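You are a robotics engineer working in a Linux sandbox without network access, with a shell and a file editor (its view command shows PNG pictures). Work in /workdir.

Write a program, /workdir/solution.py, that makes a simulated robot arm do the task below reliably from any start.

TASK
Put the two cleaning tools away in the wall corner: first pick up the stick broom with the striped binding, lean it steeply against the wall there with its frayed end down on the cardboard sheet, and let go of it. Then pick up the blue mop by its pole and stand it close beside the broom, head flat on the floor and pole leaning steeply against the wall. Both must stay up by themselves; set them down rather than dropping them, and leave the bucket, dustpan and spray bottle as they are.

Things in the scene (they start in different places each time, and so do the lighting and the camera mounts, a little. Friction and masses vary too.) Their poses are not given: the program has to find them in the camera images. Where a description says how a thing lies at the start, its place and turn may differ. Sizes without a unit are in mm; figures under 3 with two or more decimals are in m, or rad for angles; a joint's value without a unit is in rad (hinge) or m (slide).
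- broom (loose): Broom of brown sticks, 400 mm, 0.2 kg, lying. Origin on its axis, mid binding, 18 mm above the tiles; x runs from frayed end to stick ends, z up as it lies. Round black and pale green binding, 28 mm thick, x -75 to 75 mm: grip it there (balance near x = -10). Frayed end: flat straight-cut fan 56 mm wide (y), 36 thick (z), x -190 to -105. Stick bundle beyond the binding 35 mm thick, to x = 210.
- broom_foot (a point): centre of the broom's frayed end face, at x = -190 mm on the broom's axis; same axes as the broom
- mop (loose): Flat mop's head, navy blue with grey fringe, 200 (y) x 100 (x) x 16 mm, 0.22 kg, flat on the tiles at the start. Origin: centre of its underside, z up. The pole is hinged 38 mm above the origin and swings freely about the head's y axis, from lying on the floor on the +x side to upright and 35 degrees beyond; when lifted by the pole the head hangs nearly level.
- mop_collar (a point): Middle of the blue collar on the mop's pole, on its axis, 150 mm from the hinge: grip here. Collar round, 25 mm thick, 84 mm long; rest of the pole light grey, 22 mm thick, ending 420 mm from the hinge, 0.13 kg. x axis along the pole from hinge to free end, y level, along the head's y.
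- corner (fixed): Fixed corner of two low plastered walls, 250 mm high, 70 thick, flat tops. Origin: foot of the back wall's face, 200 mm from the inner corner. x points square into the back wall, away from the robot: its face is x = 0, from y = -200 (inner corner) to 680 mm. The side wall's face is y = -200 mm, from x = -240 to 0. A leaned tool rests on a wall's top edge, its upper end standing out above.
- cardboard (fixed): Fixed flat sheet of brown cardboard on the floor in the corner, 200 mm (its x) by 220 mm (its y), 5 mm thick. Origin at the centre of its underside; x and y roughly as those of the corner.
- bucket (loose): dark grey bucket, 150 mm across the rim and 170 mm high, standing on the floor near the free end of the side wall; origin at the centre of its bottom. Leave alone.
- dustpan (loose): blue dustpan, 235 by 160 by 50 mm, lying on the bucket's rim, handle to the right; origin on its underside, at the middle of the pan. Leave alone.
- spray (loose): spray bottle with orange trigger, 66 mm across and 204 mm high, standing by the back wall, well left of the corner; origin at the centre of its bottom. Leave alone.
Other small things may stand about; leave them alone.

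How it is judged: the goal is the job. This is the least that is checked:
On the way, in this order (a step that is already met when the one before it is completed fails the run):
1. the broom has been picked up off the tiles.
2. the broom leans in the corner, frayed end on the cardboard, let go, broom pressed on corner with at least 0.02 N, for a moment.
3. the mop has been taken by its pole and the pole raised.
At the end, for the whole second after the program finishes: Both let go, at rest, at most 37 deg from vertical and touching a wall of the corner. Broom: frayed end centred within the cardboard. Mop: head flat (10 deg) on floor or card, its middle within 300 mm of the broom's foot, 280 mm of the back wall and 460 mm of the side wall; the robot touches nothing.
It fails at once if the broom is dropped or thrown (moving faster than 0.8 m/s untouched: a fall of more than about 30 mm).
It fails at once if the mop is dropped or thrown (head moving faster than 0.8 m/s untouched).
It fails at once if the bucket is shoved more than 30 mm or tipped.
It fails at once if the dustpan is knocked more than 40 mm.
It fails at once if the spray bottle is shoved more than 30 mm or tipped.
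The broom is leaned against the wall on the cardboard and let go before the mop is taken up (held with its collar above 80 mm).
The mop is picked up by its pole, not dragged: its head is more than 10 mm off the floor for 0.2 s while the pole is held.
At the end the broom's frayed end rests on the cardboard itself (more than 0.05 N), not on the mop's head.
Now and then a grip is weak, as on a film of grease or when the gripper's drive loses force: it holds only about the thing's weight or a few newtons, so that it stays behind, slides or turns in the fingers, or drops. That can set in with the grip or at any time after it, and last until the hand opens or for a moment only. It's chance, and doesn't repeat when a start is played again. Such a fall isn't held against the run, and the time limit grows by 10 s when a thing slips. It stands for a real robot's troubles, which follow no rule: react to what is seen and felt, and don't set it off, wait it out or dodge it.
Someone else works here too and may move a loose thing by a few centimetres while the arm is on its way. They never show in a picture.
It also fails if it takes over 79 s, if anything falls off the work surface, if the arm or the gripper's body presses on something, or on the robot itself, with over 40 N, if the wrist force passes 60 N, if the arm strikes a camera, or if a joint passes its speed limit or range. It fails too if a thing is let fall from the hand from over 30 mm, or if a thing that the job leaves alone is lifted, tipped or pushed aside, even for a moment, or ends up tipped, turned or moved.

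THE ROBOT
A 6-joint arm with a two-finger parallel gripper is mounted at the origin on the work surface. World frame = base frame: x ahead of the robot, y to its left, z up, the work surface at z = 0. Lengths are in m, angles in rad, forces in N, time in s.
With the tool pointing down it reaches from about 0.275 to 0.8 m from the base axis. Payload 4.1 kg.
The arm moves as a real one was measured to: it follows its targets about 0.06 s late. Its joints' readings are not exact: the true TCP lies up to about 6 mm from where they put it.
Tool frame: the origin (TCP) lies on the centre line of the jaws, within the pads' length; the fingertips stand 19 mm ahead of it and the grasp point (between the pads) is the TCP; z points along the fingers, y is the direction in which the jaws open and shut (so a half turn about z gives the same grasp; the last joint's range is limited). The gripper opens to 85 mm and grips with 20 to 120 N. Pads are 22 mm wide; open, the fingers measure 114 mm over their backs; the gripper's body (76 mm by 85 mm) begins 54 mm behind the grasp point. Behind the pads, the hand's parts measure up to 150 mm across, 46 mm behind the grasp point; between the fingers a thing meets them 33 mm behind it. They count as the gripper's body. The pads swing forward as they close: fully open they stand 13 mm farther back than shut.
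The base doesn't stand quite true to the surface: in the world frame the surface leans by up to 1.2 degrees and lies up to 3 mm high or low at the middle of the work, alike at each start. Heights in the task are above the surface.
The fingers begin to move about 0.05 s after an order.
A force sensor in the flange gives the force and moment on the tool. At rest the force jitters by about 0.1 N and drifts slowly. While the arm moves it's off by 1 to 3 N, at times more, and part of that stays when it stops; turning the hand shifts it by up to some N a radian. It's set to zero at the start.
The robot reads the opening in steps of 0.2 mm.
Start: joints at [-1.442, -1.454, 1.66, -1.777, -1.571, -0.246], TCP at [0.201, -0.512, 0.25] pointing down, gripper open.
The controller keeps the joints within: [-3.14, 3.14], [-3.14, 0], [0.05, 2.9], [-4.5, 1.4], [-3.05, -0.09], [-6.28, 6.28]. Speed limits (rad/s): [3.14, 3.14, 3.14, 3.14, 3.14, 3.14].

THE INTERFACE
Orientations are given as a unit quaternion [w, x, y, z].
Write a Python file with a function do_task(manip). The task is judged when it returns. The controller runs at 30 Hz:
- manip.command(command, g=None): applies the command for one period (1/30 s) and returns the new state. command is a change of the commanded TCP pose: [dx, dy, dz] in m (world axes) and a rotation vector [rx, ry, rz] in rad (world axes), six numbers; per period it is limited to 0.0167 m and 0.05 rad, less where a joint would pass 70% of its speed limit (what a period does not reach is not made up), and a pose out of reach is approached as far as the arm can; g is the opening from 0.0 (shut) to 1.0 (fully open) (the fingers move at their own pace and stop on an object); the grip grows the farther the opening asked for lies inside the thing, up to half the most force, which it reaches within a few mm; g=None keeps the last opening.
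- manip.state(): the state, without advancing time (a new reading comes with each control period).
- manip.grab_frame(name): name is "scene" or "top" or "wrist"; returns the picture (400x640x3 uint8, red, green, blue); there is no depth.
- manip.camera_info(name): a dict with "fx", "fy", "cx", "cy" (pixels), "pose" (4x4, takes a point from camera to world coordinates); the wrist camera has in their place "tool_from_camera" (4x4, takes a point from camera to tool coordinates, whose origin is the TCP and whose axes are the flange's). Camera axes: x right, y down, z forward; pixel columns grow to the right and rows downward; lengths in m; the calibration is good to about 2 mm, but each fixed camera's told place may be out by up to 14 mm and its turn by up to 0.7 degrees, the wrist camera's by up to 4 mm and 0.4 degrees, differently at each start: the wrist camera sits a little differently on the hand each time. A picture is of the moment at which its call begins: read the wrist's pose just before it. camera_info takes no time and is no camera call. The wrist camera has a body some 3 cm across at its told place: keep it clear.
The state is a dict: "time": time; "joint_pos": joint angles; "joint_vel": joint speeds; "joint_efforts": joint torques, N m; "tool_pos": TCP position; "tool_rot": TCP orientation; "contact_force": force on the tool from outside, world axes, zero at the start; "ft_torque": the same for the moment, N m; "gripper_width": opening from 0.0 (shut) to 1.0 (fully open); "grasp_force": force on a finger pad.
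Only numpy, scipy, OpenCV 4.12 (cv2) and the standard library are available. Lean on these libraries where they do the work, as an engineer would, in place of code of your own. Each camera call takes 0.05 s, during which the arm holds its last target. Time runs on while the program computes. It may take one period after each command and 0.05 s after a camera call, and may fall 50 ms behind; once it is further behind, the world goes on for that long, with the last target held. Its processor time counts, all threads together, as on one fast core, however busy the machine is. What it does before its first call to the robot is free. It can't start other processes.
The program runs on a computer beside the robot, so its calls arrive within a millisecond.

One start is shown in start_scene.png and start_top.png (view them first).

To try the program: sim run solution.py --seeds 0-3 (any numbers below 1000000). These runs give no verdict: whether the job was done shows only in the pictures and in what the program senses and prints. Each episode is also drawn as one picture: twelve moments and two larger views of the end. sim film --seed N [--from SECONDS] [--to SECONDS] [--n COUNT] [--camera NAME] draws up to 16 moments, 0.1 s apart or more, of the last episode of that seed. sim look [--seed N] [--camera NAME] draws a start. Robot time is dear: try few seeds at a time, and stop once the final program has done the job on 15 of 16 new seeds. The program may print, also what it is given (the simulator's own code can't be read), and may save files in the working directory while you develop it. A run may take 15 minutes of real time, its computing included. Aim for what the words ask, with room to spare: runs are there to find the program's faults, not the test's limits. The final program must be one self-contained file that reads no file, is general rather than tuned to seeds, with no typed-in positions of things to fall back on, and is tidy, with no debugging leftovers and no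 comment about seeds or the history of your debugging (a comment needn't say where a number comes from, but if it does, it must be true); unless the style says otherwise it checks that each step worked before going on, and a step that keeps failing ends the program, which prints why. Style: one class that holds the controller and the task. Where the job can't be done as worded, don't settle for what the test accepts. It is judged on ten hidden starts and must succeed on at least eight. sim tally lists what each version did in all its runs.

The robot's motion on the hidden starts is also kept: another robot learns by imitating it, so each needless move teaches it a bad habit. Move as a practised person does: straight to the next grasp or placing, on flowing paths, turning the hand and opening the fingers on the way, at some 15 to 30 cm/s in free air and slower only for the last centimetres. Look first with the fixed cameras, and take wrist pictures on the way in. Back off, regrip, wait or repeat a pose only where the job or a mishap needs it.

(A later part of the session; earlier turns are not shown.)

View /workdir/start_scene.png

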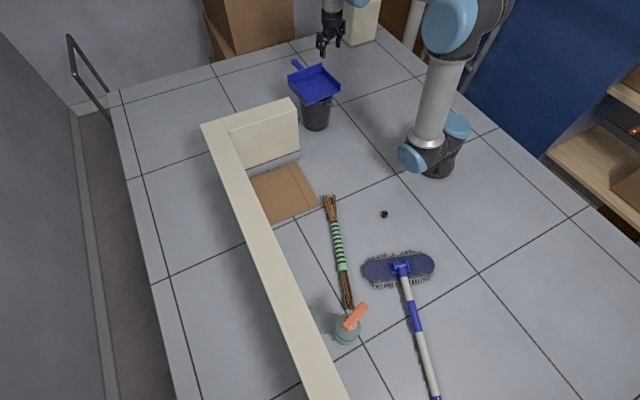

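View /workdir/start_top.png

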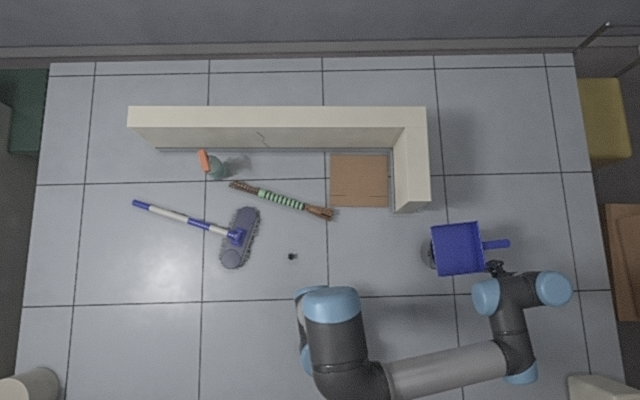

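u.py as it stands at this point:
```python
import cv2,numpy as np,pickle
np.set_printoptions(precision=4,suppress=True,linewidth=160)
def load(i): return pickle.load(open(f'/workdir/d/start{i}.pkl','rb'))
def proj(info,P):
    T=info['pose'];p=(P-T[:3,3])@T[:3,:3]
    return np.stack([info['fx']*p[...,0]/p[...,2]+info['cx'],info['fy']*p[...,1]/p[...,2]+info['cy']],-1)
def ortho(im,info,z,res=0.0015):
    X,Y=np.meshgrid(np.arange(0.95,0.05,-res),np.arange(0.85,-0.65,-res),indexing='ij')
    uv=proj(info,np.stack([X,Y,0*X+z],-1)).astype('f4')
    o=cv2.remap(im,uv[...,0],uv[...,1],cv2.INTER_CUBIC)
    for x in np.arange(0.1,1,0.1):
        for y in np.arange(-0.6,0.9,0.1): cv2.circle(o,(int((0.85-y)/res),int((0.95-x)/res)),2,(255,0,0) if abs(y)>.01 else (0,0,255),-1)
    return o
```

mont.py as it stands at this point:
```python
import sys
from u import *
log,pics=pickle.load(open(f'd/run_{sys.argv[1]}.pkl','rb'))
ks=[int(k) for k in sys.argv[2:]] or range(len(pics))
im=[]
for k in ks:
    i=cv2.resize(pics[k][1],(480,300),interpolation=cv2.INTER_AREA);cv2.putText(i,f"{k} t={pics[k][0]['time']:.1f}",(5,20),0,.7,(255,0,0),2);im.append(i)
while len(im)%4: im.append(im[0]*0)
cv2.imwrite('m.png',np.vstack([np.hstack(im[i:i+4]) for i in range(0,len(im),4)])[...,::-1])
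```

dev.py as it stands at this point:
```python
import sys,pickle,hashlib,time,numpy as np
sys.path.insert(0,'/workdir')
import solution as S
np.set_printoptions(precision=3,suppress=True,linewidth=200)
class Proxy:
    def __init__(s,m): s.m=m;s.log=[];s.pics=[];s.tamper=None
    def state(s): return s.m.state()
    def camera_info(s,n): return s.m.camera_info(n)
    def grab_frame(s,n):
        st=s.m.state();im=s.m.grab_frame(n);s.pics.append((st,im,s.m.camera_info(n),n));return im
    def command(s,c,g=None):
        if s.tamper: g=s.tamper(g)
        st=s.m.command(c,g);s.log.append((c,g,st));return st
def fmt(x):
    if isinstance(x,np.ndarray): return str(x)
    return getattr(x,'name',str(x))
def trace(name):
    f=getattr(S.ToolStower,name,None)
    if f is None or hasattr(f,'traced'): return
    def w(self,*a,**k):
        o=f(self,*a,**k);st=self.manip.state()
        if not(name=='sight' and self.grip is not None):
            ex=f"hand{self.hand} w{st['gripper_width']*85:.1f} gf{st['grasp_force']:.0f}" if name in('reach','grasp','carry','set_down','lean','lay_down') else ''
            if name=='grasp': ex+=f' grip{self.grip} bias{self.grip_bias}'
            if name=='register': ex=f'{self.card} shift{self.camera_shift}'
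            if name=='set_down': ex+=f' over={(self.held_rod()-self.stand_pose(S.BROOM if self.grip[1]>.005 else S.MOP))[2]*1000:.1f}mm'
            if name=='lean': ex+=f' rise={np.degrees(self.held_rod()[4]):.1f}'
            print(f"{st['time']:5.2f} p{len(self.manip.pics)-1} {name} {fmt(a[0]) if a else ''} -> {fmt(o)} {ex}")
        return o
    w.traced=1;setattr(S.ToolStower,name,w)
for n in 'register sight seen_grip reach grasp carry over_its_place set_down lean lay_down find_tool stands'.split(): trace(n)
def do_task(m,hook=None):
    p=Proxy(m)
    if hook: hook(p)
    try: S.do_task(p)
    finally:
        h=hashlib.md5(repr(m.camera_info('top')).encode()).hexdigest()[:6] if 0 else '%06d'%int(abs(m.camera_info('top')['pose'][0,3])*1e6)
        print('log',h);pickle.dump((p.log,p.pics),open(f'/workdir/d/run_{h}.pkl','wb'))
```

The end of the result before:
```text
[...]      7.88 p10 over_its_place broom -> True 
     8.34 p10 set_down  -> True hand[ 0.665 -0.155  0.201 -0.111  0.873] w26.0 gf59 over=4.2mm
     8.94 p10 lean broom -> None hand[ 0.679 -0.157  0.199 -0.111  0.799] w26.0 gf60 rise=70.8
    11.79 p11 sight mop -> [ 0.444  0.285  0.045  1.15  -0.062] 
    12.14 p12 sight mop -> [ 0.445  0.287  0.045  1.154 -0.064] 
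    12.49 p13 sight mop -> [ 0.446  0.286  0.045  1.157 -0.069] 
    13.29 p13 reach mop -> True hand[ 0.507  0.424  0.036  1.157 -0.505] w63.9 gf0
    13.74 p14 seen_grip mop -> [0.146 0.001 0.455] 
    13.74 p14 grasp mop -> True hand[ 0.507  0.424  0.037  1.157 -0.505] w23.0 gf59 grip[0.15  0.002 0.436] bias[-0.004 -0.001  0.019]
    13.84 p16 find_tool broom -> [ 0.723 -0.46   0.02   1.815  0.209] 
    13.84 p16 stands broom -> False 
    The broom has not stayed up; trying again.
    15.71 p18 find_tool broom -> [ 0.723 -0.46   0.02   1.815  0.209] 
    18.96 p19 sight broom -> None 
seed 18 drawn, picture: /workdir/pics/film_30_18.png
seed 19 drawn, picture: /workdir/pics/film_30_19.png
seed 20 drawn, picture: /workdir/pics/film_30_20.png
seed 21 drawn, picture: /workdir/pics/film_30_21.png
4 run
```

```bash
cd /workdir; ls -t d/run*|head -5; cat > mont.py <<'E'
import sys
from u import *
im=[]
for a in sys.argv[1:]:
  sd,ks=a.split(':');tag=sd if len(sd)==6 else '%06d'%int(abs(load(int(sd))['top_info']['pose'][0,3])*1e6)
  log,pics=pickle.load(open(f'd/run_{tag}.pkl','rb'))
  for k in map(int,ks.split(',')):
    i=pics[k][1].copy();cv2.putText(i,f"{sd}:{k} t={pics[k][0]['time']:.1f}",(5,20),0,.7,(255,0,0),2);im.append(i)
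while len(im)%3: im.append(im[0]*0)
cv2.imwrite('m.png',np.vstack([np.hstack(im[i:i+3]) for i in range(0,len(im),3)])[...,::-1])
E
python3 mont.py 18:4,5,9,25,26 19:14,15 20:5,8,13,14,15
```

View /workdir/m.png

```text
d/run_230552.pkl
Traceback (most recent call last):
  File "/workdir/mont.py", line 6, in <module>
    log,pics=pickle.load(open(f'd/run_{tag}.pkl','rb'))
                         ~~~~^^^^^^^^^^^^^^^^^^^^^^^^^
FileNotFoundError: [Errno 2] No such file or directory: 'd/run_229853.pkl'
```

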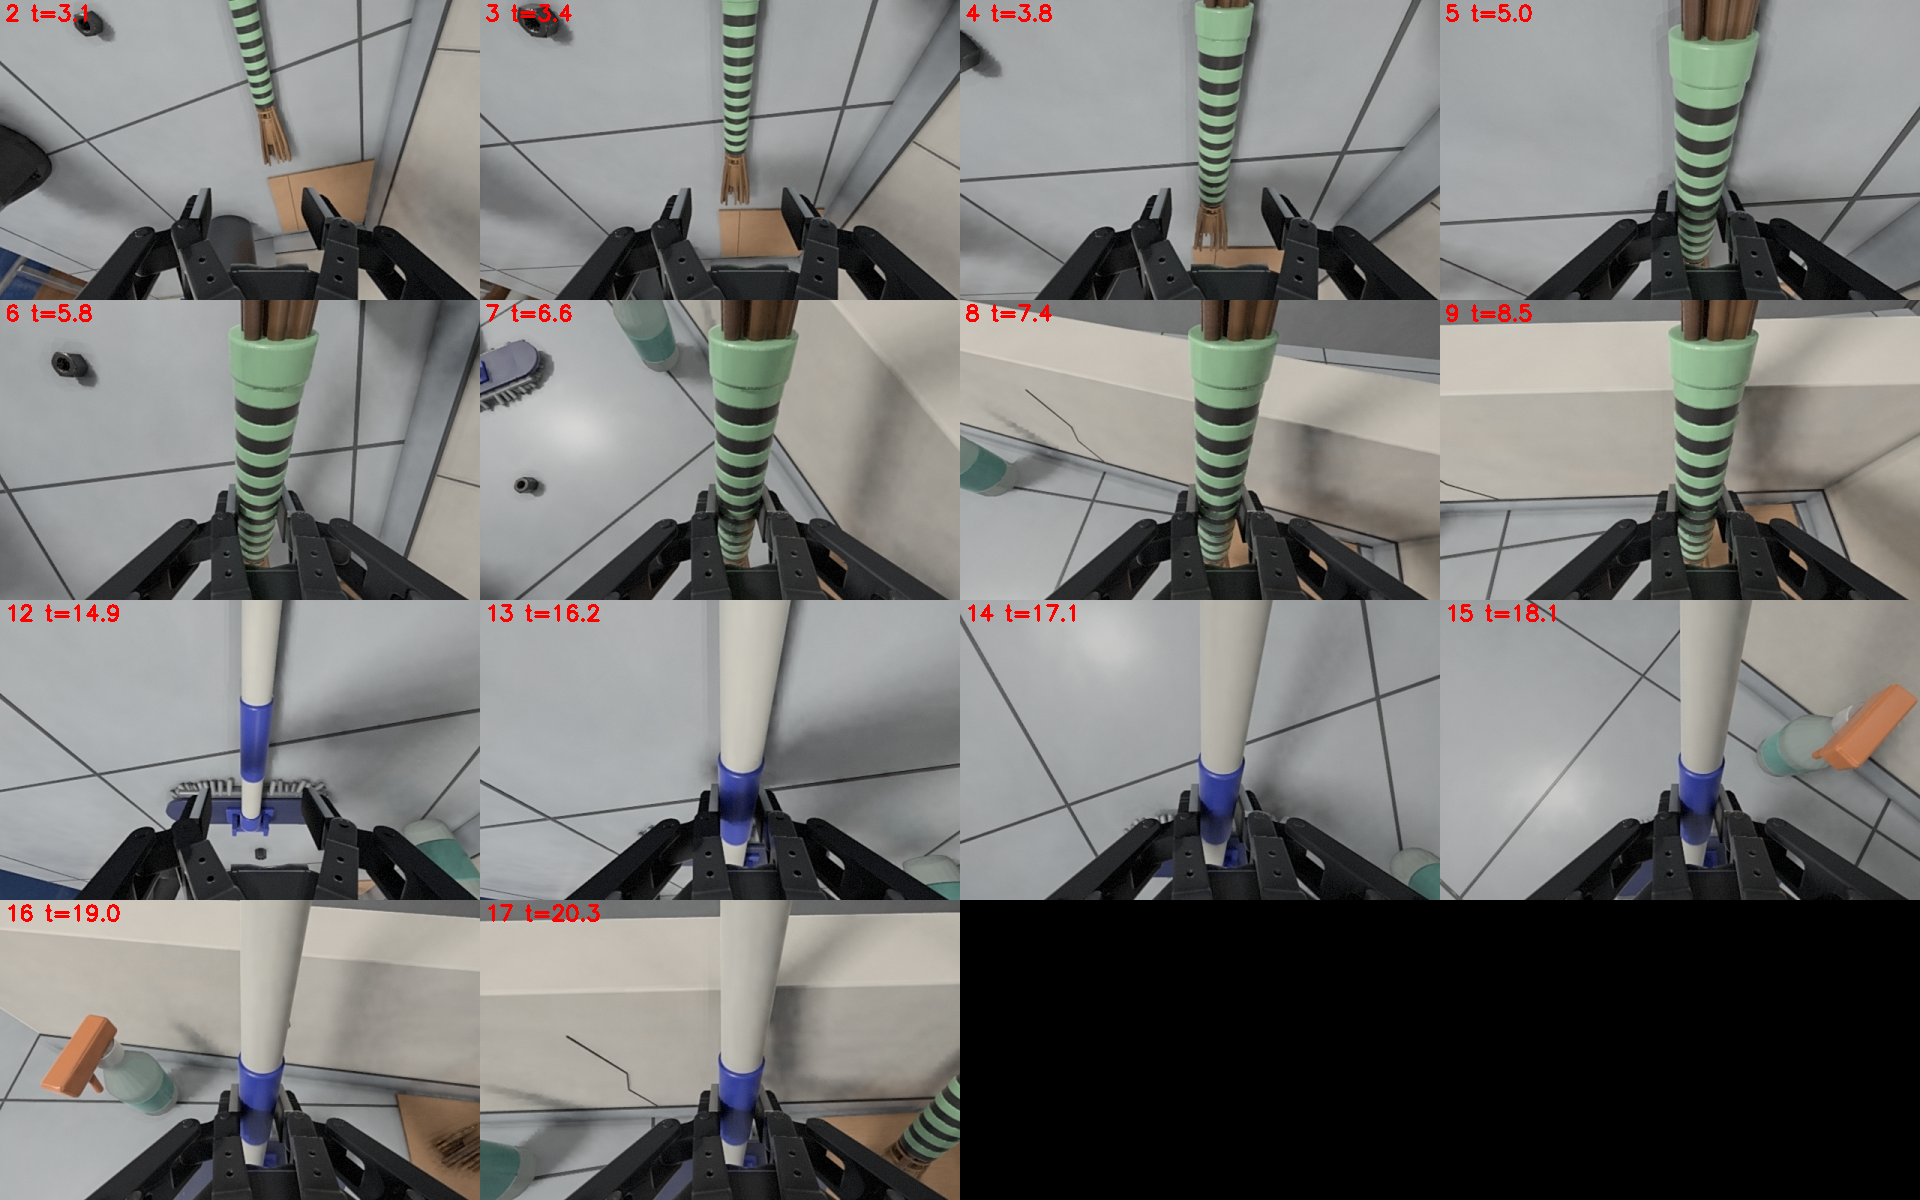

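```bash
cd /workdir; python3 - <<'E'
s=open('dev.py').read()
s=s.replace("s.tamper=None","s.tamper=None;s.tag='%06d'%int(abs(m.camera_info('top')['pose'][0,3])*1e6);s.f=open(f'/workdir/d/run_{s.tag}.pk','wb');print('log',s.tag)")
s=s.replace("s.pics.append((st,im,s.m.camera_info(n),n));","s.pics.append(0);pickle.dump(('p',(st,im,s.m.camera_info(n),n)),s.f);s.f.flush();")
s=s.replace("s.log.append((c,g,st));","pickle.dump(('l',(c,g,st)),s.f);s.f.flush();")
s=s[:s.index("    try: S.do_task")]+"    S.do_task(p)\n"
open('dev.py','w').write(s)
s=open('mont.py').read()
s=s.replace("sd,ks=a.split(':');tag=sd if len(sd)==6 else '%06d'%int(abs(load(int(sd))['top_info']['pose'][0,3])*1e6)","sd,ks=a.split(':')").replace("pickle.load(open(f'd/run_{tag}.pkl','rb'))","run(sd)")
open('mont.py','w').write(s)
open('u.py','a').write('''
def run(sd):
    sd=str(sd);tag=sd if len(sd)==6 else '%06d'%int(abs(load(int(sd))['top_info']['pose'][0,3])*1e6)
    f=open(f'/workdir/d/run_{tag}.pk','rb');o={'l':[],'p':[]}
    try:
        while 1: k,v=pickle.load(f);o[k].append(v)
    except EOFError: return o['l'],o['p']
''')
E
sim film --seed 20 --from 15.6 --to 15.7 --n 1 --camera top;sim film --seed 20 --from 15.6 --to 15.7 --n 1 --camera wrist; sim film --seed 18 --from 4.9 --to 8.9 --n 4 --camera wrist
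```

View /workdir/pics/film_30_18.png

```text
picture: /workdir/pics/part_0_20.png
picture: /workdir/pics/part_1_20.png
picture: /workdir/pics/part_2_18.png
```

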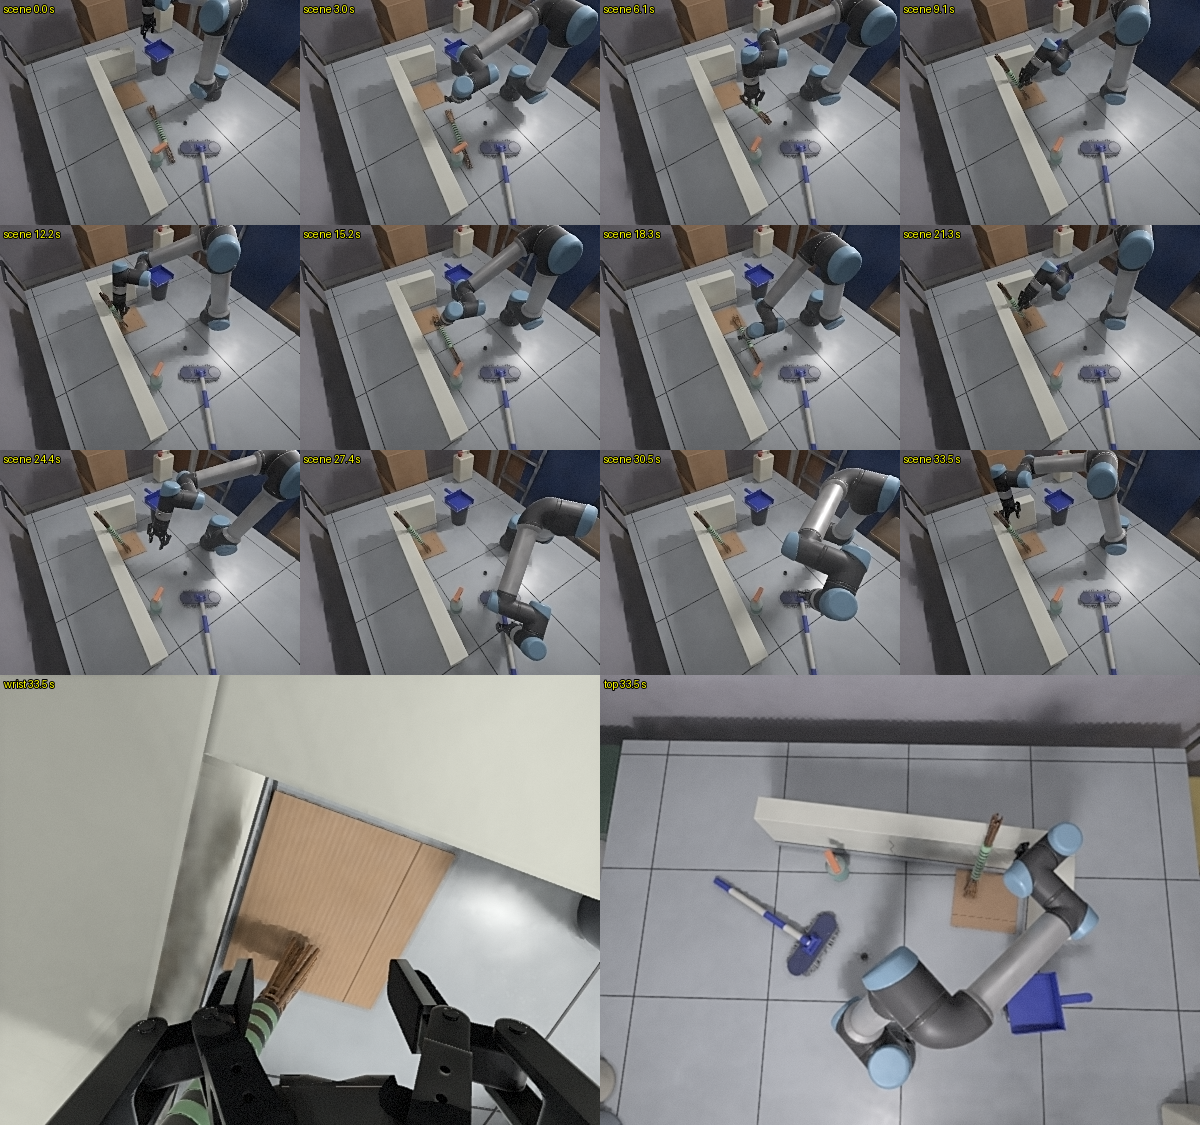

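View /workdir/pics/part_2_18.png

View /workdir/pics/part_1_20.png

```bash
cd /workdir; cat > dev2.py <<'E'
import sys;sys.path.insert(0,'/workdir')
import dev
S=dev.S
f=S.ToolStower.broom_has_fallen
def g(self): f(self);print('shift',self.camera_shift);return False
S.ToolStower.broom_has_fallen=g
do_task=dev.do_task
E
sim run dev2.py --seeds 18,20 | grep -v "sight"
```

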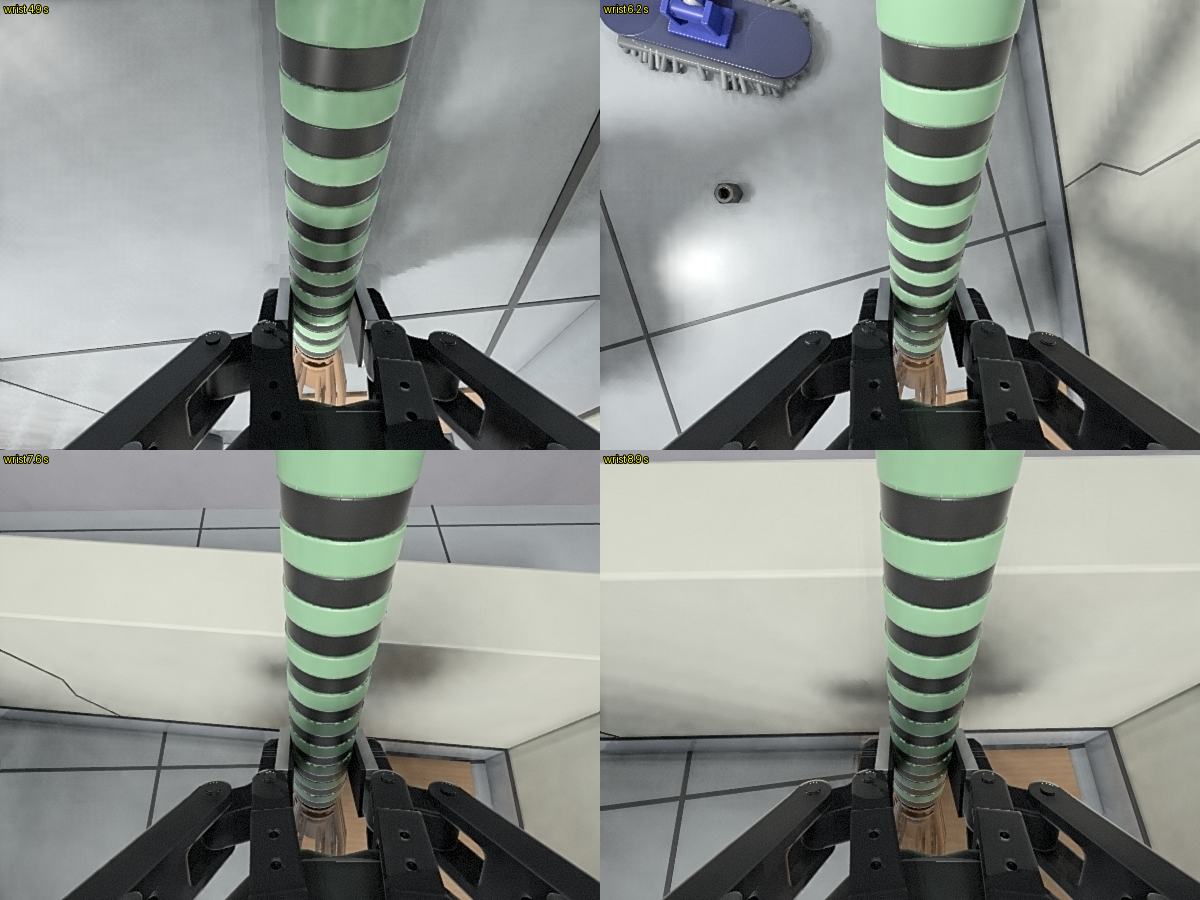

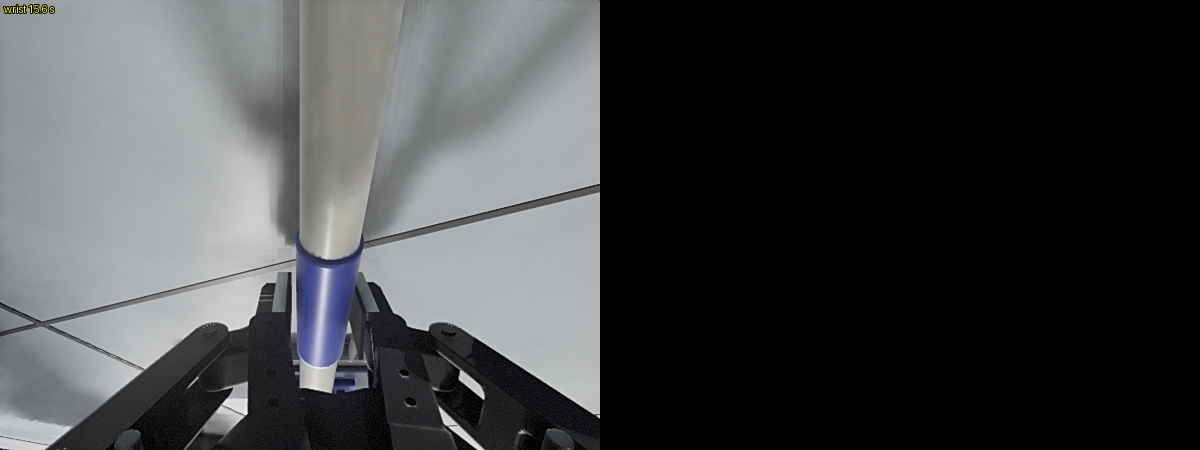

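```text
seed 18: ran (67.8 s, 0.47 s of it while the program computed)
  peaks (forces smoothed over 0.04 s; joint_speed as a share of its limit): {'wrist_N': 17.98, 'joint_speed': 0.54}; upsets: ['broom was moved 35 mm at 2.9 s']
  printed:
    log 229853
     0.05 p0 find_tool broom -> [ 0.435 -0.109  0.018  1.326 -0.   ] 
     0.05 p0 find_tool mop -> [ 0.355  0.285  0.038  1.047 -0.063] 
     2.65 p1 register  -> None [ 0.514 -0.3    0.007 -0.086] shift{'top': array([ 0.004, -0.01 ,  0.002])}
     4.57 p4 reach broom -> True hand[ 0.497  0.045  0.03   1.333 -0.52 ] w63.9 gf0
     4.98 p5 seen_grip broom -> [0.181 0.007 0.525] 
     4.98 p5 grasp broom -> True hand[ 0.497  0.045  0.03   1.333 -0.52 ] w25.8 gf59 grip[0.181 0.008 0.524] bias[ 0.    -0.001  0.001]
     5.90 p6 seen_grip broom -> [0.18  0.008 0.521] 
     6.78 p7 seen_grip broom -> [0.181 0.008 0.521] 
     7.70 p8 seen_grip broom -> [0.181 0.008 0.511] 
     8.67 p8 carry broom -> True hand[ 0.566 -0.251  0.198 -0.114  0.785] w25.8 gf60
     8.72 p9 seen_grip broom -> [0.181 0.008 0.517] 
     8.72 p9 over_its_place broom -> True 
    10.72 p9 set_down  -> False hand[ 0.566 -0.251  0.174 -0.114  0.785] w25.8 gf60 over=-15.0mm
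    10.77 p10 seen_grip broom -> [0.181 0.008 0.519] 
    14.23 p10 lay_down broom -> None hand[ 0.479 -0.139  0.037  1.457 -0.519] w25.8 gf63
    The broom slipped; trying again.
    16.07 p12 find_tool broom -> [ 0.49  -0.296  0.02   1.466 -0.   ] 
    17.88 p15 reach broom -> True hand[ 0.483 -0.099  0.033  1.454 -0.537] w63.9 gf0
    18.30 p16 seen_grip broom -> [0.188 0.007 0.525] 
    18.30 p16 grasp broom -> True hand[ 0.483 -0.099  0.033  1.454 -0.537] w25.8 gf59 grip[0.19  0.008 0.524] bias[-0.002 -0.001  0.002]
    19.08 p17 seen_grip broom -> [0.191 0.009 0.518] 
    19.87 p18 seen_grip broom -> [0.191 0.009 0.517] 
    20.65 p19 seen_grip broom -> [0.191 0.009 0.518] 
    21.48 p19 carry broom -> True hand[ 0.569 -0.251  0.207 -0.114  0.785] w25.8 gf59
    21.53 p20 seen_grip broom -> [0.19  0.008 0.523] 
    21.53 p20 over_its_place broom -> True 
    22.33 p20 set_down  -> True hand[ 0.569 -0.251  0.198 -0.114  0.785] w25.8 gf60 over=0.2mm
    22.90 p20 lean broom -> None hand[ 0.582 -0.253  0.196 -0.114  0.716] w25.8 gf60 rise=71.0
    27.42 p23 reach mop -> True hand[ 0.42   0.409  0.036  1.034 -0.505] w63.9 gf0
    27.87 p24 seen_grip mop -> [ 0.147 -0.     0.446] 
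    27.87 p24 grasp mop -> True hand[ 0.42   0.409  0.037  1.034 -0.505] w23.0 gf59 grip[0.15  0.002 0.436] bias[-0.003 -0.002  0.01 ]
    27.97 p26 find_tool broom -> [ 0.551 -0.25   0.02  -1.466 -0.   ] 
    27.97 p26 stands broom -> False 
    shift {'top': array([ 0.004, -0.01 ,  0.002]), 'scene': array([ 0.022, -0.021,  0.   ])}
    28.88 p27 seen_grip mop -> [0.149 0.002 0.454] 
    29.77 p28 seen_grip mop -> [0.169 0.015 0.415] 
    29.77 p28 carry mop -> False hand[0.487 0.148 0.24  0.311 0.418] w23.0 gf59
    29.82 p29 seen_grip mop -> [0.165 0.013 0.434] 
    29.82 p29 over_its_place mop -> False 
    29.87 p30 seen_grip mop -> [0.142 0.013 0.748] 
    32.58 p30 lay_down mop -> None hand[ 0.431  0.334  0.05   0.834 -0.811] w23.0 gf61
    The mop slipped; trying again.
    34.50 p32 find_tool mop -> None 
    36.40 p36 reach mop -> True hand[ 0.428  0.33   0.031  0.825 -0.551] w63.9 gf0
    36.85 p37 seen_grip mop -> [ 0.14  -0.006  0.494] 
    36.85 p37 grasp mop -> True hand[ 0.428  0.33   0.032  0.825 -0.551] w23.4 gf59 grip[0.15  0.002 0.436] bias[-0.01  -0.008  0.058]
    36.95 p39 find_tool broom -> [ 0.552 -0.251  0.02  -1.466 -0.   ] 
    36.95 p39 stands broom -> False 
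    shift {'top': array([ 0.004, -0.01 ,  0.002]), 'scene': array([ 0.022, -0.021,  0.   ])}
    37.83 p40 seen_grip mop -> [0.152 0.003 0.444] 
    38.68 p41 seen_grip mop -> [0.141 0.011 0.645] 
    38.68 p41 carry mop -> False hand[0.485 0.098 0.241 0.206 0.432] w23.4 gf59
    38.73 p42 seen_grip mop -> [0.168 0.027 0.609] 
    38.73 p42 over_its_place mop -> False 
    38.78 p43 seen_grip mop -> [0.189 0.032 0.682] 
    42.38 p43 lay_down mop -> None hand[ 0.396  0.17   0.066  2.039 -0.745] w23.4 gf60
    The mop slipped; trying again.
    44.33 p45 find_tool mop -> [ 0.491  0.026  0.04   2.025 -0.063] 
    46.25 p48 reach mop -> True hand[ 0.398  0.166  0.028  2.029 -0.572] w63.9 gf0
    46.70 p49 seen_grip mop -> [0.155 0.002 0.493] 
    46.70 p49 grasp mop -> True hand[ 0.398  0.166  0.029  2.029 -0.572] w23.4 gf59 grip[0.15  0.002 0.436] bias[0.005 0.    0.057]
    46.80 p51 find_tool broom -> [ 0.552 -0.251  0.02  -1.466 -0.   ] 
    46.80 p51 stands broom -> False 
    shift {'top': array([ 0.004, -0.01 ,  0.002]), 'scene': array([ 0.022, -0.021,  0.   ])}
    47.82 p52 seen_grip mop -> [0.147 0.    0.465] 
    48.73 p53 seen_grip mop -> [ 0.136 -0.005  0.464] 
    49.65 p54 seen_grip mop -> [ 0.133 -0.004  0.51 ] 
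    49.65 p54 carry mop -> False hand[ 0.544 -0.043  0.214  0.077  0.803] w23.4 gf59
    49.70 p55 seen_grip mop -> [ 0.132 -0.004  0.516] 
    49.70 p55 over_its_place mop -> False 
    49.75 p56 seen_grip mop -> [ 0.131 -0.004  0.53 ] 
    53.82 p56 lay_down mop -> None hand[ 0.436  0.062  0.034  2.171 -0.593] w23.4 gf59
    The mop slipped; trying again.
    55.68 p58 find_tool mop -> [ 0.545 -0.069  0.04   2.164 -0.063] 
    57.58 p61 reach mop -> True hand[ 0.435  0.063  0.03   2.176 -0.548] w63.9 gf0
    58.03 p62 seen_grip mop -> [0.161 0.007 0.462] 
    58.03 p62 grasp mop -> True hand[ 0.435  0.063  0.031  2.176 -0.548] w23.2 gf59 grip[0.161 0.002 0.436] bias[0.    0.005 0.026]
    58.13 p64 find_tool broom -> [ 0.551 -0.25   0.02  -1.466 -0.   ] 
    58.13 p64 stands broom -> False 
    shift {'top': array([ 0.004, -0.01 ,  0.002]), 'scene': array([ 0.022, -0.021,  0.   ])}
    59.10 p65 seen_grip mop -> [0.159 0.    0.446] 
    60.02 p66 seen_grip mop -> [ 0.146 -0.008  0.457] 
    60.93 p67 seen_grip mop -> [ 0.142 -0.007  0.51 ] 
    60.93 p67 carry mop -> False hand[ 0.541 -0.069  0.218 -0.009  0.73 ] w23.2 gf59
    60.98 p68 seen_grip mop -> [ 0.14  -0.007  0.538] 
    60.98 p68 over_its_place mop -> False 
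    61.03 p69 seen_grip mop -> [ 0.14  -0.007  0.521] 
    65.00 p69 lay_down mop -> None hand[ 0.421  0.053  0.032  2.085 -0.584] w23.2 gf59
    Giving up: the mop slipped, and it has failed too often.
seed 20: stopped at 28.33 s: the force at the wrist passed 60 N (28.33 s, 0.46 s of it while the program computed)
  peaks (forces smoothed over 0.04 s; joint_speed as a share of its limit): {'wrist_N': 61.31, 'joint_speed': 0.41}; upsets: ['broom was moved 26 mm at 3.0 s']
  printed:
    log 239513
     0.16 p0 find_tool broom -> [ 0.517 -0.062  0.018  1.71  -0.   ] 
     0.16 p0 find_tool mop -> [ 0.314  0.272  0.038  1.222 -0.063] 
     2.77 p1 register  -> None [ 0.566 -0.294  0.006  0.05 ] shift{'top': array([0.001, 0.02 , 0.001])}
     4.92 p4 reach broom -> True hand[ 0.472  0.132  0.029  1.714 -0.53 ] w63.9 gf0
     5.34 p5 seen_grip broom -> [0.171 0.008 0.483] 
     5.34 p5 grasp broom -> True hand[ 0.472  0.132  0.029  1.714 -0.53 ] w26.0 gf59 grip[0.17  0.008 0.524] bias[ 0.001 -0.    -0.041]
     6.26 p6 seen_grip broom -> [0.168 0.008 0.565] 
     7.17 p7 seen_grip broom -> [0.169 0.008 0.555] 
     8.09 p8 seen_grip broom -> [0.171 0.007 0.467] 
     9.06 p8 carry broom -> True hand[ 0.616 -0.239  0.187  0.006  0.841] w25.8 gf60
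     9.11 p9 seen_grip broom -> [0.173 0.008 0.535] 
     9.68 p9 over_its_place broom -> True 
    10.14 p9 set_down  -> True hand[ 0.616 -0.239  0.184  0.006  0.774] w25.8 gf61 over=4.1mm
    10.64 p9 lean broom -> None hand[ 0.626 -0.239  0.183  0.006  0.713] w25.8 gf61 rise=71.5
    15.32 p12 reach mop -> True hand[ 0.365  0.426  0.036  1.2   -0.504] w63.9 gf0
    15.78 p13 seen_grip mop -> [0.129 0.018 0.906] 
    15.78 p13 grasp mop -> True hand[ 0.365  0.426  0.037  1.2   -0.504] w23.0 gf59 grip[0.129 0.002 0.436] bias[0.    0.016 0.47 ]
    15.88 p15 find_tool broom -> [ 0.641 -0.602  0.019  1.745  0.   ] 
    15.88 p15 stands broom -> False 
    shift {'top': array([0.001, 0.02 , 0.001]), 'scene': array([-0.   ,  0.018, -0.   ])}
    16.86 p16 seen_grip mop -> [ 0.155 -0.009 -0.041] 
    16.86 p16 carry mop -> False hand[0.378 0.389 0.153 1.08  0.124] w23.0 gf59
    16.91 p17 seen_grip mop -> [ 0.154 -0.01  -0.037] 
    16.91 p17 over_its_place mop -> False 
    16.96 p18 seen_grip mop -> [ 0.157 -0.008 -0.051] 
    18.48 p18 lay_down mop -> None hand[ 0.378  0.388  0.036  1.08  -0.011] w23.0 gf62
    The mop slipped; trying again.
    20.43 p20 find_tool mop -> [ 0.307  0.265  0.039  1.047 -0.063] 
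    23.74 p23 reach mop -> True hand[0.395 0.443 0.063 1.121 0.382] w63.9 gf0
    24.31 p23 grasp mop -> False hand[0.395 0.443 0.063 1.121 0.382] w0.0 gf0 grip[0.15  0.002 0.436] bias[0.    0.016 0.47 ]
    The mop was not gripped; trying again.
    26.38 p25 find_tool mop -> [ 0.307  0.265  0.039  1.047 -0.063] 
    28.31 p28 reach mop -> False hand[ 0.392  0.355  0.046  1.198 -0.43 ] w64.1 gf24
seed 18 drawn, picture: /workdir/pics/film_32_18.png
seed 20 drawn, picture: /workdir/pics/film_32_20.png
2 run
```

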